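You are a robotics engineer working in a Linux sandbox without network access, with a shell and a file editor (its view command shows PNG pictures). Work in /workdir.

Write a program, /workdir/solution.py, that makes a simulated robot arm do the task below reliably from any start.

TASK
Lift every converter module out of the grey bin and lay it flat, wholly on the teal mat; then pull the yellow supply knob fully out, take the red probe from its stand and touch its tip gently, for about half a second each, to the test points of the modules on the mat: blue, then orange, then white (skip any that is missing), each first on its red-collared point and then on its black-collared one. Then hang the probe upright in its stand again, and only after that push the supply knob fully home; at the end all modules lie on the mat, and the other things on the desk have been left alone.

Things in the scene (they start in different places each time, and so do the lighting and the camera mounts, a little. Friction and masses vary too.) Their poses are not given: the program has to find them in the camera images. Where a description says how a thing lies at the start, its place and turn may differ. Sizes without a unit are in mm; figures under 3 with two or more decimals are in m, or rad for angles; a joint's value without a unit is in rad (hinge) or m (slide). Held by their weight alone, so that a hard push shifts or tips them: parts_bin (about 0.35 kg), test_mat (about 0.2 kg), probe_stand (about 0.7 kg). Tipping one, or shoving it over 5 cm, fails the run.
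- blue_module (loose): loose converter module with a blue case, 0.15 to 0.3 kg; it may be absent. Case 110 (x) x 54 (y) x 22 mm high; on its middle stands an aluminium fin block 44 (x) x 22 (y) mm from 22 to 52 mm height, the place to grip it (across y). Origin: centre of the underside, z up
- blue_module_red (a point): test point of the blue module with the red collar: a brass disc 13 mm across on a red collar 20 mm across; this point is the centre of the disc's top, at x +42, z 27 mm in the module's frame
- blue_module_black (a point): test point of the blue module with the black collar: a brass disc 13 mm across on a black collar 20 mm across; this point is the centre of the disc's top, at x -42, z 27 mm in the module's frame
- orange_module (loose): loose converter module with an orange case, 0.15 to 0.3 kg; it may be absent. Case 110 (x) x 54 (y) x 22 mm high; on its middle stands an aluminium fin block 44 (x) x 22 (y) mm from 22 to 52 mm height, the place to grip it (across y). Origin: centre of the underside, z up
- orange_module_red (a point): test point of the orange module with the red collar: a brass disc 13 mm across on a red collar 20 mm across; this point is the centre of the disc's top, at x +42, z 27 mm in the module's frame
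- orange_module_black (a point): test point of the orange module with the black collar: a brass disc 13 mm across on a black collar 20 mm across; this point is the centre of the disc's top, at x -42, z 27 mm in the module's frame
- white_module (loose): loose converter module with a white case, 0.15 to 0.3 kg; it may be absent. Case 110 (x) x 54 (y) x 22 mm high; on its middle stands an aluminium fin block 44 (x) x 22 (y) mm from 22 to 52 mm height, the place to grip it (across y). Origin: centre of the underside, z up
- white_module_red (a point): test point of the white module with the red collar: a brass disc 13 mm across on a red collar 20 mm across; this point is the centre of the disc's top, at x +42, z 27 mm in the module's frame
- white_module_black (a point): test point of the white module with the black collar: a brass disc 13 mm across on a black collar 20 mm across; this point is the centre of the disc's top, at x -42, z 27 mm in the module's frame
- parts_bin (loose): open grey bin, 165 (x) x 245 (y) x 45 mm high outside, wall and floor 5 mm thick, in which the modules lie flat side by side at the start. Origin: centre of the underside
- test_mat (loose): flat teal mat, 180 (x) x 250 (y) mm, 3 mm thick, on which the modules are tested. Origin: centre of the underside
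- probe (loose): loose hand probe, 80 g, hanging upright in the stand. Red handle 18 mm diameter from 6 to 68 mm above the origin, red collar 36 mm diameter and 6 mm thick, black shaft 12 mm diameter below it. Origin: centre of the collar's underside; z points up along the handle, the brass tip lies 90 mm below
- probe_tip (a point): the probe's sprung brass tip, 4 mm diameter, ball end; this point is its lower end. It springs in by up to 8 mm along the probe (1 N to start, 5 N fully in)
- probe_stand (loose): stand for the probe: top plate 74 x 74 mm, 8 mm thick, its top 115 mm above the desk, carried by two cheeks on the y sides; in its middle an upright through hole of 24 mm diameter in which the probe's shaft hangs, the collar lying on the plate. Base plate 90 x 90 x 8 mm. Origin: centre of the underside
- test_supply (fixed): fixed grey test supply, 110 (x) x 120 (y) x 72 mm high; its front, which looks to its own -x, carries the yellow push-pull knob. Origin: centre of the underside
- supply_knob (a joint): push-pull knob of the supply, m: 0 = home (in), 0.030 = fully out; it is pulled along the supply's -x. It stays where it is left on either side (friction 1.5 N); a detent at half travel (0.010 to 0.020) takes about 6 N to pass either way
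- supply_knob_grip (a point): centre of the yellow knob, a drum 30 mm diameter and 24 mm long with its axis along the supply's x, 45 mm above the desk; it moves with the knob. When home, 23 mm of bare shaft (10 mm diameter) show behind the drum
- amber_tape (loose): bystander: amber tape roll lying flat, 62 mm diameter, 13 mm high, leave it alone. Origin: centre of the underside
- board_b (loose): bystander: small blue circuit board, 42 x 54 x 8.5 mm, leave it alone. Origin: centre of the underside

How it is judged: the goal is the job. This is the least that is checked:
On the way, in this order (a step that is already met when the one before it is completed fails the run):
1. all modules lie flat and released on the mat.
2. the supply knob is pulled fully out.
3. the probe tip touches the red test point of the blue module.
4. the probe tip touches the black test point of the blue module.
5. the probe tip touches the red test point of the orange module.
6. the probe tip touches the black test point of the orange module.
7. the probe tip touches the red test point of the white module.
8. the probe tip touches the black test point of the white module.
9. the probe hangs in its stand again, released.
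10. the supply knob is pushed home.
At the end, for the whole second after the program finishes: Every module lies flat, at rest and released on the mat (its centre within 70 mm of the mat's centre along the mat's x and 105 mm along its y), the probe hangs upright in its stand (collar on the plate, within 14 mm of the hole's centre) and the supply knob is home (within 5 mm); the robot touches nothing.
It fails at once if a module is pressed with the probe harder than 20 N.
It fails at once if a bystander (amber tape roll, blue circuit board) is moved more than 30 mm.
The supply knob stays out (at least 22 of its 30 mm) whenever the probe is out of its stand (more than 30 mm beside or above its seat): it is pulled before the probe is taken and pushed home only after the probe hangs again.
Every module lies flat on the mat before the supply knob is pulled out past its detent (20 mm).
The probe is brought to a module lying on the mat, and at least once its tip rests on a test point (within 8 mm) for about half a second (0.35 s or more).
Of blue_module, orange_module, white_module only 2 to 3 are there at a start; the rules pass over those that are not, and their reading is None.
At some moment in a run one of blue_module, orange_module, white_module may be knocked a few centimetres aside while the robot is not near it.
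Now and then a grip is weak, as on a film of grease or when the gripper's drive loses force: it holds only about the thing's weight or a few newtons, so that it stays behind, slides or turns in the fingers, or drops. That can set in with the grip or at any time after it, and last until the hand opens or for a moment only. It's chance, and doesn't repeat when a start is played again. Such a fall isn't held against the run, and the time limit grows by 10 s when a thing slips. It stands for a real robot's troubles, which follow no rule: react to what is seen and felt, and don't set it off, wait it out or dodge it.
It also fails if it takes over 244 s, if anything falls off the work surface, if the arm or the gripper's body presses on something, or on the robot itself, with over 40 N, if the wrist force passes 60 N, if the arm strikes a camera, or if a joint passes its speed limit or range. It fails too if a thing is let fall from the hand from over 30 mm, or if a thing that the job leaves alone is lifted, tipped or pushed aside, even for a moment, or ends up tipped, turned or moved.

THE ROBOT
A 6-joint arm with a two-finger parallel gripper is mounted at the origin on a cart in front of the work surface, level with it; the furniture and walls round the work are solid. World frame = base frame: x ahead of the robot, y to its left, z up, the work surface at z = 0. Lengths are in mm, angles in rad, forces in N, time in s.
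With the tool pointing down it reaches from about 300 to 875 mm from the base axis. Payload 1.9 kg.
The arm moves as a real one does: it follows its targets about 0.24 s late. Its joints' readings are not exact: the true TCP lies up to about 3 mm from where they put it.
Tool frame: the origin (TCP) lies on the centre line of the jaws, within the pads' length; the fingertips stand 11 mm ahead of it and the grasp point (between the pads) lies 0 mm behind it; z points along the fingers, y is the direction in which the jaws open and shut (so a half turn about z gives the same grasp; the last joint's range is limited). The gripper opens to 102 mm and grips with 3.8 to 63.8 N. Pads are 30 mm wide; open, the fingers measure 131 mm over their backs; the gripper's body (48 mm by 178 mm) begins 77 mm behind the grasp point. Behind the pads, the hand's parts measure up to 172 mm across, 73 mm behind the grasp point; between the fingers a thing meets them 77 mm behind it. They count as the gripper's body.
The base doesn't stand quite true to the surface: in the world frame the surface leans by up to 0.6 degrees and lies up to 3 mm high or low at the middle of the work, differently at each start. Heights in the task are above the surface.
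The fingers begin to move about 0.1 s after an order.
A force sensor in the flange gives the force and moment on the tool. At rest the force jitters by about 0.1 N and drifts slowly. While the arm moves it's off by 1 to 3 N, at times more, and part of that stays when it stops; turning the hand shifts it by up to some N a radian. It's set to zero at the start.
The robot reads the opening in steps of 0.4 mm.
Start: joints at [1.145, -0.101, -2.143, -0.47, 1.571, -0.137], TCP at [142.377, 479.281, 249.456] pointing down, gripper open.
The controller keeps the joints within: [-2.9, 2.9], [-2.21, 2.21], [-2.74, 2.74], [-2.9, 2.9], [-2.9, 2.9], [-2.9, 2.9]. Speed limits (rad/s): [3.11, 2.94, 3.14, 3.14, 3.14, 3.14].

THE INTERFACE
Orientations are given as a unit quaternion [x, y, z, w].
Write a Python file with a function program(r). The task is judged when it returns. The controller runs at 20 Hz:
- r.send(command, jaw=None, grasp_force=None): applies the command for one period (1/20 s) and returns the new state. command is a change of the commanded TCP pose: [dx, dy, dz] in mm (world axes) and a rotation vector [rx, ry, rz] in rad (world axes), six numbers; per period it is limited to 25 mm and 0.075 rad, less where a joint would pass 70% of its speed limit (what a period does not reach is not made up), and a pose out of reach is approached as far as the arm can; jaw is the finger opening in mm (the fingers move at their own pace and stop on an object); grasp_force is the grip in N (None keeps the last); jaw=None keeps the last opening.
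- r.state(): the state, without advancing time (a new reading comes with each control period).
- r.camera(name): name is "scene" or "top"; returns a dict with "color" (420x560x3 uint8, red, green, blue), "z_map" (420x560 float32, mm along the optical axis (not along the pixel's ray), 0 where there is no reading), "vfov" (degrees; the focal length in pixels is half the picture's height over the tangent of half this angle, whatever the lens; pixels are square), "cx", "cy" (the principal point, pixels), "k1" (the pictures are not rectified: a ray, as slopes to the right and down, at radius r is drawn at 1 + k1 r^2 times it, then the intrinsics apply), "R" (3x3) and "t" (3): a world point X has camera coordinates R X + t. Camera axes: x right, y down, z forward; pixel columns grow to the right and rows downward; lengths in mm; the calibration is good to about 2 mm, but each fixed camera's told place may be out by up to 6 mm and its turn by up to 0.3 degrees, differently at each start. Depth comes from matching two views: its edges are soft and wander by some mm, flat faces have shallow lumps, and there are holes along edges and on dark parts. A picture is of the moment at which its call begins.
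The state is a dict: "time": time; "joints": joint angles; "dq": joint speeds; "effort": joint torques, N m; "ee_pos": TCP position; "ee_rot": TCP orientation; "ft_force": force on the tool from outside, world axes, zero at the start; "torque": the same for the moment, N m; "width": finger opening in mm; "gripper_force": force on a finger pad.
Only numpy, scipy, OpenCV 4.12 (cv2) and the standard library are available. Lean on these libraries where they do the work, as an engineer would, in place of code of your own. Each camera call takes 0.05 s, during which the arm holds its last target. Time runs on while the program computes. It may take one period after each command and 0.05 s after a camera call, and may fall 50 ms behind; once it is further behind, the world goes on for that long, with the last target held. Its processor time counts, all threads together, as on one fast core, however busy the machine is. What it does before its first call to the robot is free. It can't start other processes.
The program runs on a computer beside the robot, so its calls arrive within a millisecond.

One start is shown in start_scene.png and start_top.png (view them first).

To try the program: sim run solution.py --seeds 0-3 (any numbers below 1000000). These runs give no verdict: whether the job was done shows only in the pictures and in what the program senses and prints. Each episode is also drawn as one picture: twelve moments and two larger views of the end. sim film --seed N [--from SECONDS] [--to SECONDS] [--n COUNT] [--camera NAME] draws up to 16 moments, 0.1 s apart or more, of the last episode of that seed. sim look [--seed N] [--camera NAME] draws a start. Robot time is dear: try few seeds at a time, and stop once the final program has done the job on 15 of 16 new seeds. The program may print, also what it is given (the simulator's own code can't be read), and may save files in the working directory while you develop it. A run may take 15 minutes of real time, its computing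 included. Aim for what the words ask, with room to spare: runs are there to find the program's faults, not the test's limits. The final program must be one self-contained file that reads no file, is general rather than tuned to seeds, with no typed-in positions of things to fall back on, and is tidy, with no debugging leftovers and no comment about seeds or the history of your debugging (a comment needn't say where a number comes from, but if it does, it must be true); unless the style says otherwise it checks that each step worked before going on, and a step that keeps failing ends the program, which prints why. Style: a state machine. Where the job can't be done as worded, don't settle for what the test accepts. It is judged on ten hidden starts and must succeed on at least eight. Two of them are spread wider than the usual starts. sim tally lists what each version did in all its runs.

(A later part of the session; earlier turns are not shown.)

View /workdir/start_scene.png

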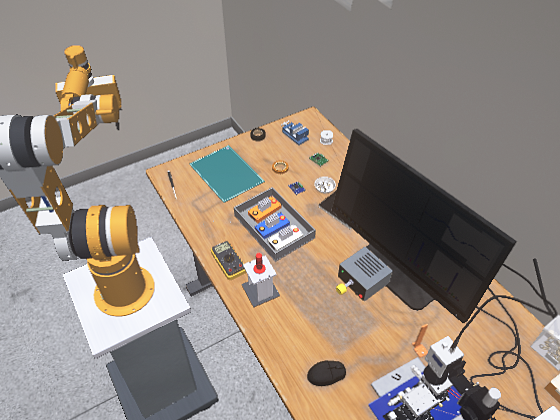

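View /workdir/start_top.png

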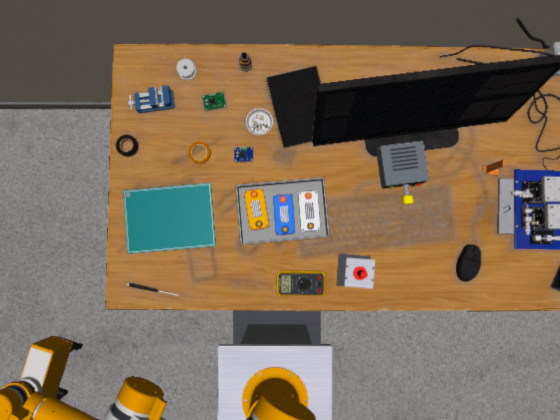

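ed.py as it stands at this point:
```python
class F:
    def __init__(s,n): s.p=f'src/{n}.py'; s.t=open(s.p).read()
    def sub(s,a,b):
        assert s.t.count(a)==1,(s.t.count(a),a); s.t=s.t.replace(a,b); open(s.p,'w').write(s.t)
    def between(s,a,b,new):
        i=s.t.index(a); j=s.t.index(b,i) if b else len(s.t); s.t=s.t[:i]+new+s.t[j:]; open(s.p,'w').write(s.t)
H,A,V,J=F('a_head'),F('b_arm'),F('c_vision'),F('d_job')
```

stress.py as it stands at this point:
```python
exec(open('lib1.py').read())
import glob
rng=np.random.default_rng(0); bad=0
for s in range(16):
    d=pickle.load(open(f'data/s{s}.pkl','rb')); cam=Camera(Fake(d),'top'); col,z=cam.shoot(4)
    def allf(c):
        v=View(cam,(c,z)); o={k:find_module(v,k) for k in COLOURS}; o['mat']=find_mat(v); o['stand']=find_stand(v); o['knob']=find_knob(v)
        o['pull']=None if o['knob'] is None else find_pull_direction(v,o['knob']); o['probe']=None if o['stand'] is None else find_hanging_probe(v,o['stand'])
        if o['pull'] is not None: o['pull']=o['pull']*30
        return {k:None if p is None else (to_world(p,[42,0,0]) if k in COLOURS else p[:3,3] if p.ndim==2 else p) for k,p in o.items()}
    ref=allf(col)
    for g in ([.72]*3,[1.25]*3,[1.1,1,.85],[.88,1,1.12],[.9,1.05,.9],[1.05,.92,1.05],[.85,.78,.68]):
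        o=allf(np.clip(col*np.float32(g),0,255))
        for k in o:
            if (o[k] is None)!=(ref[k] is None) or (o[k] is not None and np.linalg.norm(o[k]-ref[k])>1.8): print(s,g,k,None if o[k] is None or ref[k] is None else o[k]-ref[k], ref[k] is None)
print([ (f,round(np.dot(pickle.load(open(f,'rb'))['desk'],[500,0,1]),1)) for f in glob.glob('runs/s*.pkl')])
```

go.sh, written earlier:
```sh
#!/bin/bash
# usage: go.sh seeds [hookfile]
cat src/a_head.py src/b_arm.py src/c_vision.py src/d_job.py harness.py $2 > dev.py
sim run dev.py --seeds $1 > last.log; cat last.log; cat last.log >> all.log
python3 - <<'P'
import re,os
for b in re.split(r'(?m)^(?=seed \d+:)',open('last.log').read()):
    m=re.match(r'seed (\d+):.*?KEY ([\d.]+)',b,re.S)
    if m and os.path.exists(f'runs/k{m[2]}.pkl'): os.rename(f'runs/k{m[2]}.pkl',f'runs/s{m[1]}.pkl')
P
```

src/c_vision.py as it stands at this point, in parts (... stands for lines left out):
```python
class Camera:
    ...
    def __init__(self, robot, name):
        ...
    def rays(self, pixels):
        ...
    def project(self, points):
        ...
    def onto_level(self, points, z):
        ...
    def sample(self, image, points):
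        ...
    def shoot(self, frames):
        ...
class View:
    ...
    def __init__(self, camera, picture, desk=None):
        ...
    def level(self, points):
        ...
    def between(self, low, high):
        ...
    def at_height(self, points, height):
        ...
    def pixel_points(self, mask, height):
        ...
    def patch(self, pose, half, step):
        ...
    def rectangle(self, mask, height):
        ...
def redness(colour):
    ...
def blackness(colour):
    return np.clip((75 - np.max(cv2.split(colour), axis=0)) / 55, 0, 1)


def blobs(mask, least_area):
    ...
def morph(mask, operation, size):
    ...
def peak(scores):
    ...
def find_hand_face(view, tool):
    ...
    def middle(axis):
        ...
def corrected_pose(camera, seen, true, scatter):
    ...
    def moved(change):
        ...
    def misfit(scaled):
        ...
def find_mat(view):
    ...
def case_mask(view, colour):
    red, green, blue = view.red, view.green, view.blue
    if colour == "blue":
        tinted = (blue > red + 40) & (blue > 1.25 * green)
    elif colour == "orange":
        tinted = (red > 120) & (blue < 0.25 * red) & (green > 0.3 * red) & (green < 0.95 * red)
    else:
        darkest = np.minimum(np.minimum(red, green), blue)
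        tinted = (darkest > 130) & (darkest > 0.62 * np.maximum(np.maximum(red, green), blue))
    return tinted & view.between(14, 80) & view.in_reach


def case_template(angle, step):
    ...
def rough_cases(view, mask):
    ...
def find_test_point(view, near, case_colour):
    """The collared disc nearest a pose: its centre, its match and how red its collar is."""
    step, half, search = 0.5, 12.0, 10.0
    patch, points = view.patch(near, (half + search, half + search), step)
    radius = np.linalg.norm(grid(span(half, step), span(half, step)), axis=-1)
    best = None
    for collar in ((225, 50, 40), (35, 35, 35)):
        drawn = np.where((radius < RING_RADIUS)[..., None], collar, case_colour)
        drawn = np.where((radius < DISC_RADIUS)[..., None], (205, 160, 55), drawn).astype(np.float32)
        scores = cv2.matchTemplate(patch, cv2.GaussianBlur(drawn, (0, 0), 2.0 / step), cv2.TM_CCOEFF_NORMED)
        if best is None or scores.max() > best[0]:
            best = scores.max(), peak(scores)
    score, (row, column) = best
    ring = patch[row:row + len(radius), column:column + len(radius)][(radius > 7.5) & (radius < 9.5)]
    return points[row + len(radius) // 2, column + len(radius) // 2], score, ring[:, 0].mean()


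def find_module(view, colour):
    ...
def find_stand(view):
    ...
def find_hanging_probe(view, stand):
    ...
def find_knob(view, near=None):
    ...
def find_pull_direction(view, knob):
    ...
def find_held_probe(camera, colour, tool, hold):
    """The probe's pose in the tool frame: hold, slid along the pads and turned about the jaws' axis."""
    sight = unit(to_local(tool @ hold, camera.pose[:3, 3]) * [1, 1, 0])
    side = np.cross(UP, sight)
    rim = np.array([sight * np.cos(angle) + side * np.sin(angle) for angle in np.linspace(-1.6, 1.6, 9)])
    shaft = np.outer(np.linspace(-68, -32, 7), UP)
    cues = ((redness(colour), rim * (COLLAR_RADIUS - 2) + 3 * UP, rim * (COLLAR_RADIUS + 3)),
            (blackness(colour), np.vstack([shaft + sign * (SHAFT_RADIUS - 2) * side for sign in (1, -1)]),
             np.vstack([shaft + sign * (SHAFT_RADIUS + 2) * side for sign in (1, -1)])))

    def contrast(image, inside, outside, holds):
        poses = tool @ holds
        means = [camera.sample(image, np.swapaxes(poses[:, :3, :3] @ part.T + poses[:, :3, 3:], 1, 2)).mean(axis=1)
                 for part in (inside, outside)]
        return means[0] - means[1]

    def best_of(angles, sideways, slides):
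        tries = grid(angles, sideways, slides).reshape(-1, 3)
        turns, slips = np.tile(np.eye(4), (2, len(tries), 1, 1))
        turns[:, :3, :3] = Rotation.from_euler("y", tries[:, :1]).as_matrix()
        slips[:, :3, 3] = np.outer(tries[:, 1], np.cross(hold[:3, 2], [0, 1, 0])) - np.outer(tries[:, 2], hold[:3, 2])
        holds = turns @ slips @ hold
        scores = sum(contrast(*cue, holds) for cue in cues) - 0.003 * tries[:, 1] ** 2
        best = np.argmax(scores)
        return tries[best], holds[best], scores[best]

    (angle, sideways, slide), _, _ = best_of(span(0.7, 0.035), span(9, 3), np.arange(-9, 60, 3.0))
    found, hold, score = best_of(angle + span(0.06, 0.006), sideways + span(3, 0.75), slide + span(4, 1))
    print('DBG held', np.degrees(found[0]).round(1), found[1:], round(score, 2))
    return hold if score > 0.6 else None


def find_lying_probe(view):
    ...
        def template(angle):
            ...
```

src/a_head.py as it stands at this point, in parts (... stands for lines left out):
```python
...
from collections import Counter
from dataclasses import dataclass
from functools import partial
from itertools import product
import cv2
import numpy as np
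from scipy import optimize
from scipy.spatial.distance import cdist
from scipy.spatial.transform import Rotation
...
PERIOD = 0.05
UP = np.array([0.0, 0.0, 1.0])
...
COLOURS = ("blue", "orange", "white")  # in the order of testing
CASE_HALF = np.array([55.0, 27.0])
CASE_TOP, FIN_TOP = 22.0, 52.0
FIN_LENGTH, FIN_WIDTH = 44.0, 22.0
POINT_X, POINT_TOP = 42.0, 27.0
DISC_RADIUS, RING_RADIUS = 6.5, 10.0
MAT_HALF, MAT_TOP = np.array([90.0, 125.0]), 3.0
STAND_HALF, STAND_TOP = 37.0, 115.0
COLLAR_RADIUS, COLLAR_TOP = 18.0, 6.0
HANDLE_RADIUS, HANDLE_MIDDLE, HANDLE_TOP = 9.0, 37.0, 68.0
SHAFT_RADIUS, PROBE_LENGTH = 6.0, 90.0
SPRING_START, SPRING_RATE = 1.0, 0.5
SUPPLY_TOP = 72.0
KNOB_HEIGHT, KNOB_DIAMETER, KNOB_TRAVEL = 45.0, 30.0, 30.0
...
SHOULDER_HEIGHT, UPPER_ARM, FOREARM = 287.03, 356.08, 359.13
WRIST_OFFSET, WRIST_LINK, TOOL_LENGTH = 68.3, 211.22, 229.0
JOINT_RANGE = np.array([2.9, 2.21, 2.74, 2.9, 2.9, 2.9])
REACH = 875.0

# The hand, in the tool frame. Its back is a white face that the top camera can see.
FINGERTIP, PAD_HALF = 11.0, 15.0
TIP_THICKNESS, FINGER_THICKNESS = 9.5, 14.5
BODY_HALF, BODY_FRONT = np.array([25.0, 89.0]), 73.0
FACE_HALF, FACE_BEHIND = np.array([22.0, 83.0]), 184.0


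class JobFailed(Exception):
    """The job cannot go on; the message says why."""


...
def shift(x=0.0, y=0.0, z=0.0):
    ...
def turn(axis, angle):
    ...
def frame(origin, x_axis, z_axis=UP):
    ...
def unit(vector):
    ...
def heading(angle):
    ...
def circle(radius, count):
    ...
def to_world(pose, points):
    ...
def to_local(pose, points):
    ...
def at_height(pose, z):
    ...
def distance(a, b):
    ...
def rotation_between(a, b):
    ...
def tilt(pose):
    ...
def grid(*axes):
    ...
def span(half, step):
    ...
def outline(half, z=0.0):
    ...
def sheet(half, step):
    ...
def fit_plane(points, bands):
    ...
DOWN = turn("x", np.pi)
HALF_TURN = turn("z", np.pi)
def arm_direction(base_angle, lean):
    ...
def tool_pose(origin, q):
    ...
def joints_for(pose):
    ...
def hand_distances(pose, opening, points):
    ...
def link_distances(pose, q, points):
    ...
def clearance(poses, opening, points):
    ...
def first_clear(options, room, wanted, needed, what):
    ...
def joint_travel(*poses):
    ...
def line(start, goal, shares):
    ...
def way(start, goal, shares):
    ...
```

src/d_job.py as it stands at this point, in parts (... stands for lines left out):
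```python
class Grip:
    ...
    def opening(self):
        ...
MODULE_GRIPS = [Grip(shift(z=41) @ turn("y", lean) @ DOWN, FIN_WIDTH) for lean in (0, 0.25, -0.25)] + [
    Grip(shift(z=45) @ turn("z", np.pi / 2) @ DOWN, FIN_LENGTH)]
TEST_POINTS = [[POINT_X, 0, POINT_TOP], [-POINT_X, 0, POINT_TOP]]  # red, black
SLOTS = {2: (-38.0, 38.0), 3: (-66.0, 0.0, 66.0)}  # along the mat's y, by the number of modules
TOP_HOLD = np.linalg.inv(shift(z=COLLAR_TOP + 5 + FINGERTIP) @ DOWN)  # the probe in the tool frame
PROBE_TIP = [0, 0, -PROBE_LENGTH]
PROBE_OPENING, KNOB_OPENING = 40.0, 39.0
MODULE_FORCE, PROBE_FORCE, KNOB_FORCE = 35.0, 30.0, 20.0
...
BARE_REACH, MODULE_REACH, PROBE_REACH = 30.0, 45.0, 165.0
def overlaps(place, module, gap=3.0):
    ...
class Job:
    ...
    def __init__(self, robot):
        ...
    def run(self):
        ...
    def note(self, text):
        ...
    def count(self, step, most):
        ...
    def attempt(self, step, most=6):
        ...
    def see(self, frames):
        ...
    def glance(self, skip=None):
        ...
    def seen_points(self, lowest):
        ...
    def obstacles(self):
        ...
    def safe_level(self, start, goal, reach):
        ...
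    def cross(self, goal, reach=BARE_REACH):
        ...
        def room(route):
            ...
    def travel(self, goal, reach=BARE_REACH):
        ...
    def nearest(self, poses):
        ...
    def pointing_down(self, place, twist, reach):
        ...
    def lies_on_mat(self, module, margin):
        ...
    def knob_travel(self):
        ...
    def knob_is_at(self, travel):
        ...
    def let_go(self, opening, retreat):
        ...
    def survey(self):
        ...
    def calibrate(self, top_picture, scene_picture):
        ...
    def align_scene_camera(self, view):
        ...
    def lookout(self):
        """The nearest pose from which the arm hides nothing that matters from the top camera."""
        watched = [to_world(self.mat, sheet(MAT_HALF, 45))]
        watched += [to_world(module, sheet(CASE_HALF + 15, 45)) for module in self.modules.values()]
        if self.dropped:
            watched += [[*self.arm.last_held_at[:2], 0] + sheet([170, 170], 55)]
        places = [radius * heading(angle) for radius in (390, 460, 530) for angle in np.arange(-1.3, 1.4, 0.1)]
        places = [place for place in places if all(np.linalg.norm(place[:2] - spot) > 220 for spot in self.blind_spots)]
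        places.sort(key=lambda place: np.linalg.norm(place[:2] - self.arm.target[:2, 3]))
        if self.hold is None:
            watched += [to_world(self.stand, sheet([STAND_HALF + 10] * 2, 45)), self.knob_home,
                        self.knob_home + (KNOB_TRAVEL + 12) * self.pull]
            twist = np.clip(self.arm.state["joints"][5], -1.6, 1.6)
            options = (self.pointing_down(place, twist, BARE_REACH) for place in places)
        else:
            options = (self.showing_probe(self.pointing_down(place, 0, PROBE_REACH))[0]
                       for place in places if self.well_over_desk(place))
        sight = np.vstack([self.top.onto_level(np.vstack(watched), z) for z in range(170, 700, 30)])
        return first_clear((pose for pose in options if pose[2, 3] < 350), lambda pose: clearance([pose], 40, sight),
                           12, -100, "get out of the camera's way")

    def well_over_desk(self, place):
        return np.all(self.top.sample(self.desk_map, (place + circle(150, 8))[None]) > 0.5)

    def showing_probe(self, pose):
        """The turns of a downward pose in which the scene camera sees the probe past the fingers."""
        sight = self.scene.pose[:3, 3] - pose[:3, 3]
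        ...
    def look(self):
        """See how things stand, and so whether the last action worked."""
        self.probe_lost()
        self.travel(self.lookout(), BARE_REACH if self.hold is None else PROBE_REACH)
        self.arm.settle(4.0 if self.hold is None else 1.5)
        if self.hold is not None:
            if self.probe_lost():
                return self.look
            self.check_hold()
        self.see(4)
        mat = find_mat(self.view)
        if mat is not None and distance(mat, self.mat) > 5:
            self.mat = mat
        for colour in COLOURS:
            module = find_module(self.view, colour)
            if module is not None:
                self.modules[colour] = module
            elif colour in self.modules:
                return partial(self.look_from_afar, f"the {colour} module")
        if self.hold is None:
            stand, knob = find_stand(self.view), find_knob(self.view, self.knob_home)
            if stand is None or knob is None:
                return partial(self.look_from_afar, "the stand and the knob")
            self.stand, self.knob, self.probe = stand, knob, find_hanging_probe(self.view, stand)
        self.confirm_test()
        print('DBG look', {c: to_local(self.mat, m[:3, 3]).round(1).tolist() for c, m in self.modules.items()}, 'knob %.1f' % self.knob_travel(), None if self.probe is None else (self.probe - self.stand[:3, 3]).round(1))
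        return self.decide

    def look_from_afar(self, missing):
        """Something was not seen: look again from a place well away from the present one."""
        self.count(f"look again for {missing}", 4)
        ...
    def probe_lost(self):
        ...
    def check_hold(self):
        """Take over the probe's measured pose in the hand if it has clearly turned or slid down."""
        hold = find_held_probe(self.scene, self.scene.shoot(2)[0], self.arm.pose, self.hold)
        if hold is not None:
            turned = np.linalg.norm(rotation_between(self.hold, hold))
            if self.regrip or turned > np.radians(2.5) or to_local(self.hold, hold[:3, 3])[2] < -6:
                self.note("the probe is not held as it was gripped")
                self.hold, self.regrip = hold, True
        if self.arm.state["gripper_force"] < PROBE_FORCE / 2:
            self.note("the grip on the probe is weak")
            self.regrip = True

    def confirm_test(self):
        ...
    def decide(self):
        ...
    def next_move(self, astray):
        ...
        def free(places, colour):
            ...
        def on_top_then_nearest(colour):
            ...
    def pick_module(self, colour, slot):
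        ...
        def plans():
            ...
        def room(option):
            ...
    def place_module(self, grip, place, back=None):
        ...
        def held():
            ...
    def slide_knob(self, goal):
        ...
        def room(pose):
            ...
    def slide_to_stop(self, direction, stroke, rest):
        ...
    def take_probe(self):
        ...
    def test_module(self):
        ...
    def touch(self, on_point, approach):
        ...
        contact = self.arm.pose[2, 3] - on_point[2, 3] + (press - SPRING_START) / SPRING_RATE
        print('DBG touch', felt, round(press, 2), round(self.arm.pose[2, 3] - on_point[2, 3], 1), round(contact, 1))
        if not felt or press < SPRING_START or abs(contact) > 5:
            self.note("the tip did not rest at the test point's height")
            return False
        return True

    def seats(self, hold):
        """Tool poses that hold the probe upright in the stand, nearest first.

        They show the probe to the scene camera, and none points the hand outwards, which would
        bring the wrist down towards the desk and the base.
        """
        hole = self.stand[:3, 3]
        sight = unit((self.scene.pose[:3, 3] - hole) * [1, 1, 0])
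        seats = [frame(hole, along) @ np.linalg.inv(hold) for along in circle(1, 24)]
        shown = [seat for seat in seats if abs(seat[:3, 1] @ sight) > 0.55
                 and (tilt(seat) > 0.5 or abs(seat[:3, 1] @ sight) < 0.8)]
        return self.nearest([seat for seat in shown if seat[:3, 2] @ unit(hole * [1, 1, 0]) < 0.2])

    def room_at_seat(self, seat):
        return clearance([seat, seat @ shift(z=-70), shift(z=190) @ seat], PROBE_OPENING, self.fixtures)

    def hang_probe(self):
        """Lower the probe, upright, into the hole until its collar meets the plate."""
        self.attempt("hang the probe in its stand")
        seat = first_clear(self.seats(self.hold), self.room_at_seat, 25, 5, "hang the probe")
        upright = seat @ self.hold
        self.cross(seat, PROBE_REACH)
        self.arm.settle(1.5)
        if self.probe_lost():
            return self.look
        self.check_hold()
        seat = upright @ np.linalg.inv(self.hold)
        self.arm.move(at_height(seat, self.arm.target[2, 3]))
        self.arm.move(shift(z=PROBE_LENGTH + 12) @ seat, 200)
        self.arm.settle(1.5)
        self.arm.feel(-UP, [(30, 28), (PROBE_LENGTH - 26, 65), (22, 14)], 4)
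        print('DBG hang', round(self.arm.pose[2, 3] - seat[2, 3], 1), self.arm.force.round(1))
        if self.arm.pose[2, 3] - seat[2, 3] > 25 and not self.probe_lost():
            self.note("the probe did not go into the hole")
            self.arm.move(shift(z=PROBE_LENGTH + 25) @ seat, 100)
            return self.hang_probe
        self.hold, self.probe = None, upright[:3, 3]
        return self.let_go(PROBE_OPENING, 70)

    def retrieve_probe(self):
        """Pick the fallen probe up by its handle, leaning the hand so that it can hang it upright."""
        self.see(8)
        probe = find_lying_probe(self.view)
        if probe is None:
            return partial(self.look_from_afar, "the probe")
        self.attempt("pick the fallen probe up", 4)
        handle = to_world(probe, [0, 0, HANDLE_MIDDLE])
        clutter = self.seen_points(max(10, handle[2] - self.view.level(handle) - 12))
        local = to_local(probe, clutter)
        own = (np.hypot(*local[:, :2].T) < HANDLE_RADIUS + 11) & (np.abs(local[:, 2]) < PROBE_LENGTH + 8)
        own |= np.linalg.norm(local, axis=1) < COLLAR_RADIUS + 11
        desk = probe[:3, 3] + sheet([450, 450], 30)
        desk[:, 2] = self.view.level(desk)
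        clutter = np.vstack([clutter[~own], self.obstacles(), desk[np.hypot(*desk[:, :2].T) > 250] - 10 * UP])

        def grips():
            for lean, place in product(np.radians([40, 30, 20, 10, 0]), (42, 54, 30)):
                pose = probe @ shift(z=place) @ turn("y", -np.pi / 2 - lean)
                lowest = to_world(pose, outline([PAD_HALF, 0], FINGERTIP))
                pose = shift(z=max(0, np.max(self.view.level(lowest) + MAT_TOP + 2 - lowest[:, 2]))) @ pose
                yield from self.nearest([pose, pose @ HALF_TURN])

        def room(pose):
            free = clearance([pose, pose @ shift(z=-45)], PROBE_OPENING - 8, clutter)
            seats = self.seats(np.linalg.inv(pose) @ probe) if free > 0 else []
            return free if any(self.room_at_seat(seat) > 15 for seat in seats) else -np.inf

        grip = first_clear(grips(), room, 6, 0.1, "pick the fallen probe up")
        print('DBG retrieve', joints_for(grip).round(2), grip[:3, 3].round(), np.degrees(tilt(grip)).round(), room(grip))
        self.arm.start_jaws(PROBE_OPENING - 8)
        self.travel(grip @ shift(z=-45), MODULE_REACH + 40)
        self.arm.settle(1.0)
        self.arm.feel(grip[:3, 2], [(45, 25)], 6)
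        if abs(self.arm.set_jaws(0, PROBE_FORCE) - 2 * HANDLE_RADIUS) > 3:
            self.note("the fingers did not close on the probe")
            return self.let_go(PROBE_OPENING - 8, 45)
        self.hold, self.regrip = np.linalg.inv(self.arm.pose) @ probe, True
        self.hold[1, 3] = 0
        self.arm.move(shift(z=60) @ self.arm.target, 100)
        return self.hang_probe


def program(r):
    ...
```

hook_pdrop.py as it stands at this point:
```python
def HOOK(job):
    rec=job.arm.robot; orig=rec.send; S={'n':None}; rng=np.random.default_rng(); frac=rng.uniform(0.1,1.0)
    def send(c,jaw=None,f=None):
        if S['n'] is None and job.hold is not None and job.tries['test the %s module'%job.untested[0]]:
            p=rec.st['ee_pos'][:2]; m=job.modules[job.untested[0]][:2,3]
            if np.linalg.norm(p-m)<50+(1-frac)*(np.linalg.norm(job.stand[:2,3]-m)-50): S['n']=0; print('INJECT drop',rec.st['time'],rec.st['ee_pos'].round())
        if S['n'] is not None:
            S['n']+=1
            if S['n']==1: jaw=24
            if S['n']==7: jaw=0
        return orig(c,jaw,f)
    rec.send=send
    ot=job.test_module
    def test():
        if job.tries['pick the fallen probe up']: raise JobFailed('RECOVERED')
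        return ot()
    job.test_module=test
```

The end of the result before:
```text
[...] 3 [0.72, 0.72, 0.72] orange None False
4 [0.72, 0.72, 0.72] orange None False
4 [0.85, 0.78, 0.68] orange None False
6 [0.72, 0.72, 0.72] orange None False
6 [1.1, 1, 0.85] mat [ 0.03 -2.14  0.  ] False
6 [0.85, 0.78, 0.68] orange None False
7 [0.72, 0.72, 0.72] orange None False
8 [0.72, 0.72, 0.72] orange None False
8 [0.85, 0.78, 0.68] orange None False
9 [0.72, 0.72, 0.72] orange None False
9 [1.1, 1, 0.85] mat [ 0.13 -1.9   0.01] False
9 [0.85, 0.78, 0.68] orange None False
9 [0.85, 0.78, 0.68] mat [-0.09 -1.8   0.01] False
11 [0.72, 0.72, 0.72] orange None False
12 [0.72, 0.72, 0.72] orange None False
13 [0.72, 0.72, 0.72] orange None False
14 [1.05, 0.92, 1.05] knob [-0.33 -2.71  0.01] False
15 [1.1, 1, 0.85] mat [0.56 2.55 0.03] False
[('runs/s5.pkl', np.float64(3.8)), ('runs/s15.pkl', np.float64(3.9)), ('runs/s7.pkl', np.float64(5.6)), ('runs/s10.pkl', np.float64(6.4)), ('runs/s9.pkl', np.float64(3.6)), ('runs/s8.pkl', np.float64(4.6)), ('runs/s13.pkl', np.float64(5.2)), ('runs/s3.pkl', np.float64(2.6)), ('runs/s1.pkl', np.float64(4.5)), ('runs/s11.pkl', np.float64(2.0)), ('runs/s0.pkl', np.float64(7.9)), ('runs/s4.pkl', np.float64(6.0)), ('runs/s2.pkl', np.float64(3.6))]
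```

```bash
cd /workdir; python3 - <<'E'
from ed import *
V.sub("""    best = None
    for collar in ((225, 50, 40), (35, 35, 35)):
        drawn = np.where((radius < RING_RADIUS)[..., None], collar, case_colour)
        drawn = np.where((radius < DISC_RADIUS)[..., None], (205, 160, 55), drawn).astype(np.float32)
""","""    brass, *collars = np.array([(205, 160, 55), (225, 50, 40), (35, 35, 35)]) * case_colour.max() / 230
    best = None
    for collar in collars:
        drawn = np.where((radius < RING_RADIUS)[..., None], collar, case_colour)
        drawn = np.where((radius < DISC_RADIUS)[..., None], brass, drawn).astype(np.float32)
""")
V.sub("(darkest > 130)","(darkest > 120)")
E
python3 stress.py | head -20
cat > hook_touch.py <<'E'
def HOOK(job):
    def go():
        arm=job.arm; arm.set_jaws(10)
        for p,h in ((job.mat[:3,3],3),(job.modules[job.untested[0]][:3,3],57)):
            t=job.pointing_down(p,0,BARE_REACH); z=job.view.level(p)+h+FINGERTIP
            job.travel(at_height(t,z+8)); arm.settle(.5); arm.feel(-UP,[(20,6)],3)
            print('TOUCH',round(arm.pose[2,3]-z,1),round(job.view.level(p),1))
        raise JobFailed('x')
    job.decide=go
E
./go.sh 0,3,11 hook_touch.py | grep -E 'TOUCH|^seed.*ran|Error'
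```

```text
6 [1.1, 1, 0.85] mat [ 0.03 -2.14  0.  ] False
9 [1.1, 1, 0.85] mat [ 0.13 -1.9   0.01] False
9 [0.85, 0.78, 0.68] mat [-0.09 -1.8   0.01] False
14 [1.05, 0.92, 1.05] knob [-0.33 -2.71  0.01] False
15 [1.1, 1, 0.85] mat [0.56 2.55 0.03] False
[('runs/s5.pkl', np.float64(3.8)), ('runs/s15.pkl', np.float64(3.9)), ('runs/s7.pkl', np.float64(5.6)), ('runs/s10.pkl', np.float64(6.4)), ('runs/s9.pkl', np.float64(3.6)), ('runs/s8.pkl', np.float64(4.6)), ('runs/s13.pkl', np.float64(5.2)), ('runs/s3.pkl', np.float64(2.6)), ('runs/s1.pkl', np.float64(4.5)), ('runs/s11.pkl', np.float64(2.0)), ('runs/s0.pkl', np.float64(7.9)), ('runs/s4.pkl', np.float64(6.0)), ('runs/s2.pkl', np.float64(3.6))]
seed 0: ran (23.77 s, 0.17 s of it while the program computed)
    TOUCH -4.6 7.4
    TOUCH -4.8 9.0
seed 3: ran (24.32 s, 0.23 s of it while the program computed)
    TOUCH -4.6 2.9
    TOUCH -4.8 2.4
seed 11: ran (23.53 s, 0.13 s of it while the program computed)
    TOUCH -4.4 2.5
    TOUCH -4.7 1.0
```

```bash
cd /workdir; python3 - <<'E'
from ed import *
H.sub("np.array([22.0, 83.0]), 184.0","np.array([22.0, 83.0]), 179.7")
E
cat > hook_slide.py <<'E'
def HOOK(job):
    # second module is sent to the first one's slot; then the probe is let slide / is turned in the fingers
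    S={'a':0,'b':0}; nm=job.next_move; og=job.glance
    def next_move(astray):
        c,slot=nm(astray); on=[k for k in job.modules if k not in astray]
        job.glance=og
        if on and not S['a']:
            S['a']=1; job.glance=lambda *a:[]; print('INJECT occupied slot'); return c,job.modules[on[0]]@shift(0,8,0)
        return c,slot
    job.next_move=next_move
    ot=job.test_module
    def test():
        if S['b']==0:
            S['b']=1; arm=job.arm; print('INJECT slide'); arm.send(arm.target,19.5); arm.send(arm.target,0); arm.wait(.5); return job.look
        if S['b']==1:
            S['b']=2; arm=job.arm; print('INJECT turn'); m=job.modules[job.untested[0]]
            p=frame(to_world(m,[0,25,36]),m[:3,1])@DOWN@shift(*-to_world(job.hold,PROBE_TIP)); p=job.nearest([p,p@HALF_TURN])[0]
            job.cross(p,PROBE_REACH); arm.move(p,100); arm.settle(1); arm.send(arm.target,0,4); arm.wait(.3)
            arm.move(shift(*-m[:3,1]*25)@p,20); arm.wait(.4); arm.send(arm.target,0,30); arm.wait(.3); arm.move(p,50); return job.look
        raise JobFailed('RECOVERED')
    job.test_module=test
E
./go.sh 10,13,14 hook_pdrop.py | grep -vE 'DBG (look|place|knob|slide|cal|scene)'; ./go.sh 6,15 hook_slide.py | grep -vE 'DBG (knob|slide|cal|scene)'
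```

```text
seed 10: ran (57.72 s, 0.72 s of it while the program computed)
  peaks (forces smoothed over 0.04 s; joint_speed as a share of its limit): {'wrist_N': 19.8, 'joint_speed': 0.38}
  printed:
    KEY 1406.999
       0.1 s  survey the desk
       0.1 s  calibrate the cameras
      11.4 s  move the white module to the mat
      23.3 s  move the blue module to the mat
      35.0 s  pull the knob out
      45.5 s  take the probe
    DBG held 0.0 [-0.75 -5.  ] 0.77
      51.8 s  test the blue module
    INJECT drop 53.2917 [ 429. -104.  301.]
      54.6 s  the probe has slipped out of the fingers
    DBG ly 115 0.6297349
    DBG lying 0.63 [281.  24.  29.] 170.0 [25. 27. 27. 28. 29. 29. 31. 32. 33. 32. 32. 26.] 0.11
      55.6 s  pick the fallen probe up
    Stopped: no room for the hand to pick the fallen probe up
seed 13: ran (58.8 s, 1.0 s of it while the program computed)
  peaks (forces smoothed over 0.04 s; joint_speed as a share of its limit): {'wrist_N': 17.92, 'joint_speed': 0.34}
  printed:
    KEY 1386.073
       0.1 s  survey the desk
       0.1 s  calibrate the cameras
      10.8 s  move the orange module to the mat
      22.2 s  move the blue module to the mat
      34.1 s  pull the knob out
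      44.2 s  take the probe
    DBG held 0.0 [-2.25 -3.  ] 1.62
      51.3 s  test the blue module
    INJECT drop 53.525 [534. 130. 298.]
      54.8 s  the probe has slipped out of the fingers
    DBG ly 123 0.6960376
    DBG lying 0.7 [803. 317.  24.] 90.0 [24. 24. 24. 25. 26. 27. 28. 29. 30. 31. 32. 31.] 0.21
      56.5 s  pick the fallen probe up
    Stopped: no room for the hand to pick the fallen probe up
seed 14: ran (99.92 s, 0.88 s of it while the program computed)
  peaks (forces smoothed over 0.04 s; joint_speed as a share of its limit): {'wrist_N': 38.45, 'joint_speed': 0.52}
  printed:
    KEY 1354.799
       0.1 s  survey the desk
       0.1 s  calibrate the cameras
      10.8 s  move the blue module to the mat
      22.7 s  move the white module to the mat
      34.5 s  pull the knob out
      45.8 s  take the probe
    DBG held 0.7 [ 0. -1.] 0.84
      52.8 s  test the blue module
    INJECT drop 53.625 [ 412. -294.  305.]
      56.0 s  the probe has slipped out of the fingers
    DBG ly 152 0.7857526
    DBG lying 0.79 [ 524. -194.   31.] 355.0 [31. 32. 33. 34. 34. 35. 36. 36. 37. 38. 38. 39.] 0.18
      57.1 s  pick the fallen probe up
    DBG retrieve [-0.41  0.65 -1.64 -0.22  1.41 -0.28] [ 528. -194.   32.] 30.0 6.586991757591775
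      62.7 s  the fingers did not close on the probe
      65.2 s  look again for the probe
    DBG ly 143 0.7551685
    DBG lying 0.76 [ 520. -157.   32.] 10.0 [35. 35. 35. 35. 36. 36. 38. 38. 37. 37. 37. 39.] 0.08
      67.0 s  pick the fallen probe up
    DBG retrieve [-0.3   0.65 -1.64 -0.17  1.3  -0.4 ] [ 525. -156.   32.] 35.0 6.847750557863662
      73.9 s  hang the probe in its stand
    DBG held 9.0 [ 0. -7.] 0.21
    DBG hang 80.3 [0.1 0.5 3.8]
      79.0 s  the probe did not go into the hole
      79.6 s  hang the probe in its stand
    DBG held 10.0 [ 0. -3.] 0.21
    DBG hang 73.3 [-2.9 -1.9 37.3]
      82.7 s  the probe did not go into the hole
      83.4 s  hang the probe in its stand
    DBG held 10.3 [ 0.75 -6.  ] 0.22
    DBG hang 73.2 [-5.  -2.3 39.2]
      86.5 s  the probe did not go into the hole
      87.2 s  hang the probe in its stand
    DBG held 10.3 [ 0.75 -6.  ] 0.22
    DBG hang 73.2 [-4.9 -2.1 39.5]
      90.3 s  the probe did not go into the hole
      91.0 s  hang the probe in its stand
    DBG held 10.3 [ 0.75 -6.  ] 0.22
    DBG hang 73.2 [-4.9 -1.8 39.4]
      94.1 s  the probe did not go into the hole
      94.8 s  hang the probe in its stand
    DBG held 10.3 [ 0.75 -6.  ] 0.22
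    DBG hang 73.2 [-4.6 -2.9 39.1]
      97.9 s  the probe did not go into the hole
    Stopped: 'hang the probe in its stand' has been tried 6 times and still has not worked
seed 10 drawn, picture: /workdir/pics/film_40_10.png
seed 13 drawn, picture: /workdir/pics/film_40_13.png
seed 14 drawn, picture: /workdir/pics/film_40_14.png
3 run
seed 6: ran (110.74 s, 0.94 s of it while the program computed)
  peaks (forces smoothed over 0.04 s; joint_speed as a share of its limit): {'wrist_N': 29.19, 'joint_speed': 0.48}
  printed:
    KEY 1403.003
       0.1 s  survey the desk
       0.1 s  calibrate the cameras
    DBG look {'blue': [157.8, -325.3, 3.4], 'orange': [142.9, -197.1, 3.5]} knob 0.0 [-1.  0.  0.]
      10.4 s  move the orange module to the mat
    DBG place True -2.2 [-2.2 -2.8 15.1] 21.835
    DBG look {'blue': [151.2, -348.0, 3.4], 'orange': [-1.4, 38.4, 3.0]} knob 0.0 [-1.  0.  0.]
    INJECT occupied slot
      22.3 s  move the blue module to the mat
    DBG place True 49.6 [-4.5 -1.9 25.1] 21.835
      29.9 s  the module has landed too high and goes back
    DBG place True 0.8 [-3.  -3.1 10.5] 21.835
    DBG look {'blue': [149.2, -348.2, 3.4], 'orange': [-4.4, 38.8, 3.0]} knob 0.0 [-1.  0.  0.]
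      37.7 s  move the blue module to the mat
    DBG place True -2.3 [-0.4 -3.2  8. ] 21.835
    DBG look {'blue': [-1.6, -37.5, 2.9], 'orange': [-4.2, 38.9, 3.0]} knob 0.0 [-2.  0.  0.]
      49.8 s  pull the knob out
    DBG look {'blue': [-1.7, -37.6, 2.9], 'orange': [-4.4, 38.9, 3.0]} knob 27.3 [-1.  0.  0.]
      60.9 s  take the probe
    DBG held -1.7 [ 1.5 -1. ] 1.14
    DBG look {'blue': [-1.6, -37.5, 2.9], 'orange': [-4.4, 38.9, 3.0]} knob 27.3 None
    INJECT slide
    DBG held 0.3 [0. 9.] 1.44
      68.4 s  the probe is not held as it was gripped
    DBG look {'blue': [-1.7, -37.5, 2.9], 'orange': [-4.4, 38.8, 3.0]} knob 27.3 None
      68.4 s  hang the probe in its stand
    DBG held 0.0 [0. 0.] 1.67
      69.6 s  the probe is not held as it was gripped
    DBG hang 4.2 [-0.4 -1.  11.7]
    DBG look {'blue': [-1.5, -37.6, 3.0], 'orange': [-4.3, 38.8, 3.0]} knob 27.4 [ 2.  -1.5  0. ]
      76.2 s  take the probe
    DBG held -0.7 [ 0. -2.] 1.22
    DBG look {'blue': [-1.6, -37.5, 2.9], 'orange': [-4.3, 38.9, 3.0]} knob 27.4 None
    INJECT turn
    DBG held -8.7 [-0.75 -2.  ] 1.43
      91.9 s  the probe is not held as it was gripped
    DBG look {'blue': [-2.0, -38.1, 2.9], 'orange': [-4.3, 38.9, 3.0]} knob 27.4 None
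      91.9 s  hang the probe in its stand
    DBG held -1.0 [2.25 2.  ] 1.37
      94.9 s  the probe is not held as it was gripped
    DBG hang 0.5 [-2.   1.6 10.5]
    DBG look {'blue': [-1.9, -38.0, 3.0], 'orange': [-4.4, 38.9, 3.0]} knob 27.3 [ 1.5 -3.   0. ]
     102.5 s  take the probe
    DBG held -0.7 [ 0. -2.] 1.22
    DBG look {'blue': [-1.9, -38.0, 2.9], 'orange': [-4.2, 38.9, 3.0]} knob 27.3 None
    Stopped: RECOVERED
seed 15: ran (125.22 s, 0.28 s of it while the program computed)
  peaks (forces smoothed over 0.04 s; joint_speed as a share of its limit): {'wrist_N': 34.1, 'joint_speed': 0.41}
  printed:
    KEY 1360.716
       0.1 s  survey the desk
       0.1 s  calibrate the cameras
    DBG look {'blue': [60.5, -338.3, 6.4], 'white': [60.2, -421.2, 7.3]} knob 0.0 [-0.5  0.   0. ]
      11.1 s  move the blue module to the mat
    DBG place True -1.7 [-3.8 -0.  14.9] 21.835
    DBG look {'blue': [-1.7, 37.4, 2.6], 'white': [60.1, -421.3, 7.3]} knob 0.0 [-0.5 -0.5  0. ]
    INJECT occupied slot
      24.7 s  move the white module to the mat
    DBG place True 50.9 [-6.8  1.9 31.3] 21.835
      33.0 s  the module has landed too high and goes back
    DBG place True 0.2 [-2.8 -5.8 14.7] 21.835
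    DBG look {'blue': [-5.2, 38.8, 2.6], 'white': [59.0, -421.0, 7.2]} knob 0.0 [-0.5  0.   0. ]
      40.3 s  move the white module to the mat
    DBG place True -0.7 [-3.4 -1.8 12.5] 21.835
    DBG look {'blue': [-5.5, 39.9, 2.6], 'white': [-60.2, -11.7, 3.1]} knob 0.0 [-0.5 -0.5  0. ]
      51.3 s  move the white module to the mat
    DBG place True 0.2 [-3.1 -0.9 16. ] 21.835
    DBG look {'blue': [-5.6, 39.8, 2.6], 'white': [-2.9, -38.3, 3.4]} knob 0.0 [-0.5  0.   0. ]
      61.5 s  pull the knob out
    DBG look {'blue': [-5.6, 39.9, 2.6], 'white': [-2.7, -38.3, 3.4]} knob 29.2 [-1. -1.  0.]
      72.2 s  take the probe
    DBG held -0.6 [-0.75 -2.  ] 1.57
    DBG look {'blue': [-5.5, 39.9, 2.6], 'white': [-2.8, -38.1, 3.4]} knob 29.2 None
    INJECT slide
    DBG held 0.1 [-1.5  9. ] 1.67
      79.5 s  the probe is not held as it was gripped
    DBG look {'blue': [-5.5, 39.8, 2.6], 'white': [-2.8, -38.1, 3.4]} knob 29.2 None
      79.5 s  hang the probe in its stand
    DBG held 1.0 [-1.5 -2. ] 1.82
      80.7 s  the probe is not held as it was gripped
    DBG hang 5.7 [-0.9  0.3 10.3]
    DBG look {'blue': [-5.3, 39.9, 2.6], 'white': [-2.9, -38.4, 3.4]} knob 29.2 [4.  1.5 0. ]
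      87.0 s  take the probe
      91.9 s  the probe has slipped out of the fingers
    DBG look {'blue': [-5.3, 39.8, 2.6], 'white': [-2.8, -38.2, 3.4]} knob 29.2 [4. 3. 0.]
      93.5 s  take the probe
    DBG held -1.0 [-1.5 -2. ] 1.61
    DBG look {'blue': [-5.5, 39.9, 2.6], 'white': [-2.9, -38.2, 3.4]} knob 29.2 None
    INJECT turn
    DBG held 8.3 [-0.75  2.  ] 1.63
     110.0 s  the probe is not held as it was gripped
    DBG look {'blue': [-5.5, 39.9, 2.6], 'white': [-3.0, -38.4, 3.4]} knob 29.2 None
     110.0 s  hang the probe in its stand
    DBG held 1.7 [-2.25 -3.  ] 1.78
     111.3 s  the probe is not held as it was gripped
    DBG hang 4.4 [-1.2 -0.6  9.8]
    DBG look {'blue': [-5.5, 39.9, 2.6], 'white': [-2.8, -38.2, 3.4]} knob 29.2 [3.5 1.  0. ]
     117.8 s  take the probe
    DBG held -1.0 [-1.5 -2. ] 1.61
    DBG look {'blue': [-5.5, 40.0, 2.6], 'white': [-2.8, -38.1, 3.4]} knob 29.2 None
    Stopped: RECOVERED
seed 6 drawn, picture: /workdir/pics/film_42_6.png
seed 15 drawn, picture: /workdir/pics/film_42_15.png
2 run
```

```bash
cd /workdir; cat > held.py <<'E'
exec(open('lib1.py').read())
ims=[]
for s in map(int,sys.argv[1:]):
    d=run(s)
    for n,st,c in [x for x in d['shots'] if x[0]=='scene' and x[1]['time']>5][:2 if s in(14,) else 1]:
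        cam=Camera(Fake({n:[c]}),n); cam.pose=d['scene']; P=tp(st); u,v=cam.project(P[:3,3]).astype(int)
        print(s,st['time'],end=' '); find_held_probe(cam,c['color'].astype('f4'),P,TOP_HOLD)
        ims.append(cv2.resize(c['color'][v-40:v+50,u-45:u+45,::-1],None,fx=5,fy=5,interpolation=cv2.INTER_CUBIC))
cv2.imwrite('a.png',np.hstack(ims[:4]))
E
python3 held.py 14 10 13 6 15; python3 - <<'E'
from ed import *
V.sub("rim * (COLLAR_RADIUS - 2) + 3 * UP, rim * (COLLAR_RADIUS + 3))","rim * (COLLAR_RADIUS - 2) + 1.5 * UP, rim * (COLLAR_RADIUS + 2) - 1.5 * UP)")
E
python3 held.py 14 10 13 6 15
```

View /workdir/a.png

```text
14 52.75 DBG held 0.7 [ 0. -1.] 0.84
14 76.975 DBG held 39.5 [  1.5 -10. ] 0.3
10 51.8167 DBG held 0.0 [-0.75 -5.  ] 0.78
13 51.2667 DBG held 0.0 [-2.25 -3.  ] 1.6
6 67.4083 DBG held -1.7 [ 1.5 -1. ] 1.11
15 78.5 DBG held -1.3 [-0.75 -1.  ] 1.61
14 52.75 DBG held 0.7 [ 0. -2.] 0.85
14 76.975 DBG held 42.5 [  1.5 -10. ] 0.29
10 51.8167 DBG held 0.0 [-0.75 -6.  ] 0.78
13 51.2667 DBG held 0.0 [-2.25 -4.  ] 1.61
6 67.4083 DBG held -1.7 [ 1.5 -2. ] 1.13
15 78.5 DBG held -0.3 [-1.5 -3. ] 1.61
```

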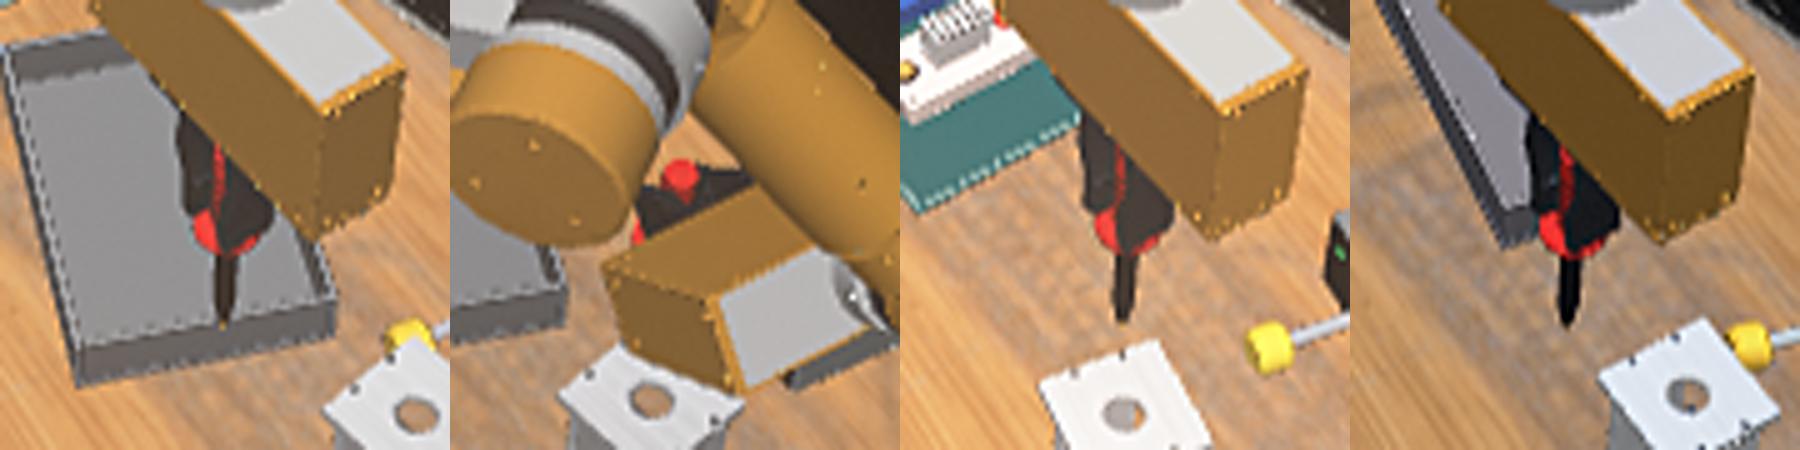

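```bash
cd /workdir; python3 - <<'E'
from ed import *
V.sub("rim * (COLLAR_RADIUS - 2) + 1.5 * UP, rim * (COLLAR_RADIUS + 2) - 1.5 * UP)","rim * (COLLAR_RADIUS - 2) + 3 * UP, rim * (COLLAR_RADIUS + 3))")
V.sub("(75 - np.max(cv2.split(colour), axis=0)) / 55","(115 - np.max(cv2.split(colour), axis=0)) / 80")
J.between("    def seats(self","    def retrieve_probe",'''    def seats(self, hold):
        """Tool poses that hold the probe upright in the stand, nearest first.

        Lifted, they show the scene camera the probe and how it is turned in the fingers. None
        points the hand outwards, which would bring the wrist down towards the desk and the base.
        """
        hole, eye = self.stand[:3, 3], self.scene.pose[:3, 3]
        lift = PROBE_REACH + 15
        sight = np.array([hole + (lift + z) * UP + step * unit(eye - hole)
                          for z in (-5, -40, -75) for step in range(45, 450, 15)])
        seats = [frame(hole, along) @ np.linalg.inv(hold) for along in circle(1, 24)]
        return self.nearest([seat for seat in seats
                             if seat[:3, 2] @ unit(hole * [1, 1, 0]) < 0.2
                             and abs(seat[:3, 1] @ unit((eye - hole) * [1, 1, 0])) > 0.55
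                             and clearance([shift(z=lift) @ seat], 2 * HANDLE_RADIUS, sight) > 6])

    def room_at_seat(self, seat):
        return clearance([seat, seat @ shift(z=-70), shift(z=190) @ seat], PROBE_OPENING, self.fixtures)

    def hang_probe(self, missed=None):
        """Lower the probe, upright, into the hole until its collar meets the plate."""
        self.attempt("hang the probe in its stand")
        seats = self.seats(self.hold)
        if missed is not None:
            seats.sort(key=lambda seat: np.linalg.norm(rotation_between(seat, missed)) < 0.4)
        seat = first_clear(seats, self.room_at_seat, 25, 5, "hang the probe")
        upright = seat @ self.hold
        self.cross(seat, PROBE_REACH)
        self.arm.settle(1.5)
        if self.probe_lost():
            return self.look
        self.check_hold()
        seat = upright @ np.linalg.inv(self.hold)
        self.arm.move(at_height(seat, self.arm.target[2, 3]))
        self.arm.move(shift(z=PROBE_LENGTH + 12) @ seat, 200)
        self.arm.settle(1.5)
        self.arm.feel(-UP, [(42, 28), (PROBE_LENGTH - 40, 65), (24, 16)], 4)
        print('DBG hang', round(self.arm.pose[2, 3] - seat[2, 3], 1), self.arm.force.round(1))
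        if self.probe_lost():
            return self.let_go(PROBE_OPENING, 70)
        if self.arm.pose[2, 3] - seat[2, 3] > 25:
            self.note("the probe did not go into the hole")
            self.arm.move(shift(z=PROBE_LENGTH + 25) @ seat, 100)
            return partial(self.hang_probe, seat)
        self.hold, self.probe = None, upright[:3, 3]
        return self.let_go(PROBE_OPENING, 70)

''')
J.between("        if self.hold is None:\n            watched +=","    def well_over_desk",'''        if self.hold is None:
            watched += [to_world(self.stand, sheet([STAND_HALF + 10] * 2, 45)), self.knob_home,
                        self.knob_home + (KNOB_TRAVEL + 12) * self.pull]
            twist = np.clip(self.arm.state["joints"][5], -1.6, 1.6)
            options = (self.pointing_down(place, twist, BARE_REACH) for place in places)
        else:
            options = (self.pointing_down(place, 0, PROBE_REACH) for place in places if self.well_over_desk(place))
            options = (shown for pose in options for shown in self.showing_probe(pose)[:1])
        sight = np.vstack([self.top.onto_level(np.vstack(watched), z) for z in range(170, 700, 30)])
        return first_clear((pose for pose in options if pose[2, 3] < 275), lambda pose: clearance([pose], 40, sight),
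                           12, -100, "get out of the camera's way")

''')
J.sub('''            if self.regrip or turned > np.radians(2.5) or to_local(self.hold, hold[:3, 3])[2] < -6:
                self.note("the probe is not held as it was gripped")
                self.hold, self.regrip = hold, True
''','''            if turned > np.radians(2.7) or to_local(self.hold, hold[:3, 3])[2] < -5:
                self.note("the probe has slid or turned in the fingers")
                self.regrip = True
            if self.regrip:
                self.hold = hold
''')
E
python3 held.py 14 10 13 6 15; sed -i 's/frac=rng.uniform(0.1,1.0)/frac=rng.uniform(0.4,1.0)/' hook_pdrop.py; ./go.sh 12,14,16,17 hook_pdrop.py | grep -vE 'DBG (look|place|knob|slide|cal|scene)'
```

```text
14 52.75 DBG held 0.7 [ 0. -1.] 1.21
14 76.975 DBG held 39.5 [  1.5 -10. ] 0.3
10 51.8167 DBG held 0.0 [-0.75 -5.  ] 1.14
13 51.2667 DBG held 0.0 [-2.25 -3.  ] 1.62
6 67.4083 DBG held -1.4 [ 1.5 -1. ] 1.4
15 78.5 DBG held -1.3 [-0.75 -1.  ] 1.71
seed 12: ran (79.81 s, 1.11 s of it while the program computed)
  peaks (forces smoothed over 0.04 s; joint_speed as a share of its limit): {'wrist_N': 20.64, 'joint_speed': 0.43}
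  printed:
    KEY 1393.538
       0.1 s  survey the desk
       0.1 s  calibrate the cameras
      10.8 s  move the white module to the mat
      16.2 s  the module has slipped out of the fingers
      19.7 s  move the white module to the mat
      32.2 s  move the blue module to the mat
      43.8 s  move the orange module to the mat
      55.6 s  pull the knob out
      65.8 s  take the probe
    DBG held 2.3 [-0.75 -2.  ] 1.64
      73.0 s  test the blue module
    INJECT drop 74.575 [430.  65. 243.]
      75.5 s  the probe has slipped out of the fingers
    DBG ly 139 0.80027765
    DBG lying 0.8 [344. 314.  15.] 119.99999999999999 [28. 25. 24. 23. 22. 21. 20. 19. 18. 17. 15. 11.] -0.32
      77.5 s  pick the fallen probe up
    Stopped: no room for the hand to pick the fallen probe up
seed 14: ran (60.33 s, 1.03 s of it while the program computed)
  peaks (forces smoothed over 0.04 s; joint_speed as a share of its limit): {'wrist_N': 17.79, 'joint_speed': 0.52}
  printed:
    KEY 1354.799
       0.1 s  survey the desk
       0.1 s  calibrate the cameras
      10.8 s  move the blue module to the mat
      22.7 s  move the white module to the mat
      34.5 s  pull the knob out
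      45.6 s  take the probe
    DBG held 1.0 [ 0. -1.] 1.26
      53.1 s  test the blue module
    INJECT drop 55.0333 [469.  86. 239.]
      56.0 s  the probe has slipped out of the fingers
    DBG ly 147 0.8328771
    DBG lying 0.83 [658. 273.  24.] 50.0 [26. 26. 28. 29. 29. 30. 31. 32. 32. 32. 33. 32.] 0.16
      57.9 s  pick the fallen probe up
    Stopped: no room for the hand to pick the fallen probe up
seed 16: ran (71.59 s, 1.19 s of it while the program computed)
  peaks (forces smoothed over 0.04 s; joint_speed as a share of its limit): {'wrist_N': 26.31, 'joint_speed': 0.37}
  printed:
    KEY 1401.624
       0.1 s  survey the desk
       0.1 s  calibrate the cameras
      10.7 s  move the orange module to the mat
      23.1 s  move the white module to the mat
      35.5 s  move the blue module to the mat
      48.1 s  pull the knob out
      57.5 s  take the probe
    DBG held 0.0 [ 0. -1.] 1.5
      65.1 s  test the blue module
    INJECT drop 66.575 [462.  16. 244.]
      67.9 s  the probe has slipped out of the fingers
    DBG ly 147 0.79466325
    DBG lying 0.79 [494. 215.  26.] 100.0 [42. 36. 32. 31. 30. 29. 28. 27. 27. 24. 23. 21.] -0.38
      69.2 s  pick the fallen probe up
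    Stopped: no room for the hand to pick the fallen probe up
seed 17: ran (70.25 s, 0.9 s of it while the program computed)
  peaks (forces smoothed over 0.04 s; joint_speed as a share of its limit): {'wrist_N': 21.35, 'joint_speed': 0.4}
  printed:
    KEY 1374.299
       0.1 s  survey the desk
       0.1 s  calibrate the cameras
      11.1 s  move the orange module to the mat
      24.6 s  move the white module to the mat
      36.4 s  move the white module to the mat
      46.6 s  pull the knob out
      57.2 s  take the probe
    DBG held -0.3 [0.75 2.  ] 1.38
      64.8 s  test the orange module
    INJECT drop 65.9583 [ 460. -107.  240.]
      66.6 s  the probe has slipped out of the fingers
    DBG ly 110 0.64853054
    DBG lying 0.65 [ 705. -206.   34.] 355.0 [26. 26. 26. 26. 26. 26. 28. 28. 38. 53. 71. 84.] 1.14
      67.9 s  pick the fallen probe up
    Stopped: no room for the hand to pick the fallen probe up
seed 12 drawn, picture: /workdir/pics/film_46_12.png
seed 14 drawn, picture: /workdir/pics/film_46_14.png
seed 16 drawn, picture: /workdir/pics/film_46_16.png
seed 17 drawn, picture: /workdir/pics/film_46_17.png
4 run
```

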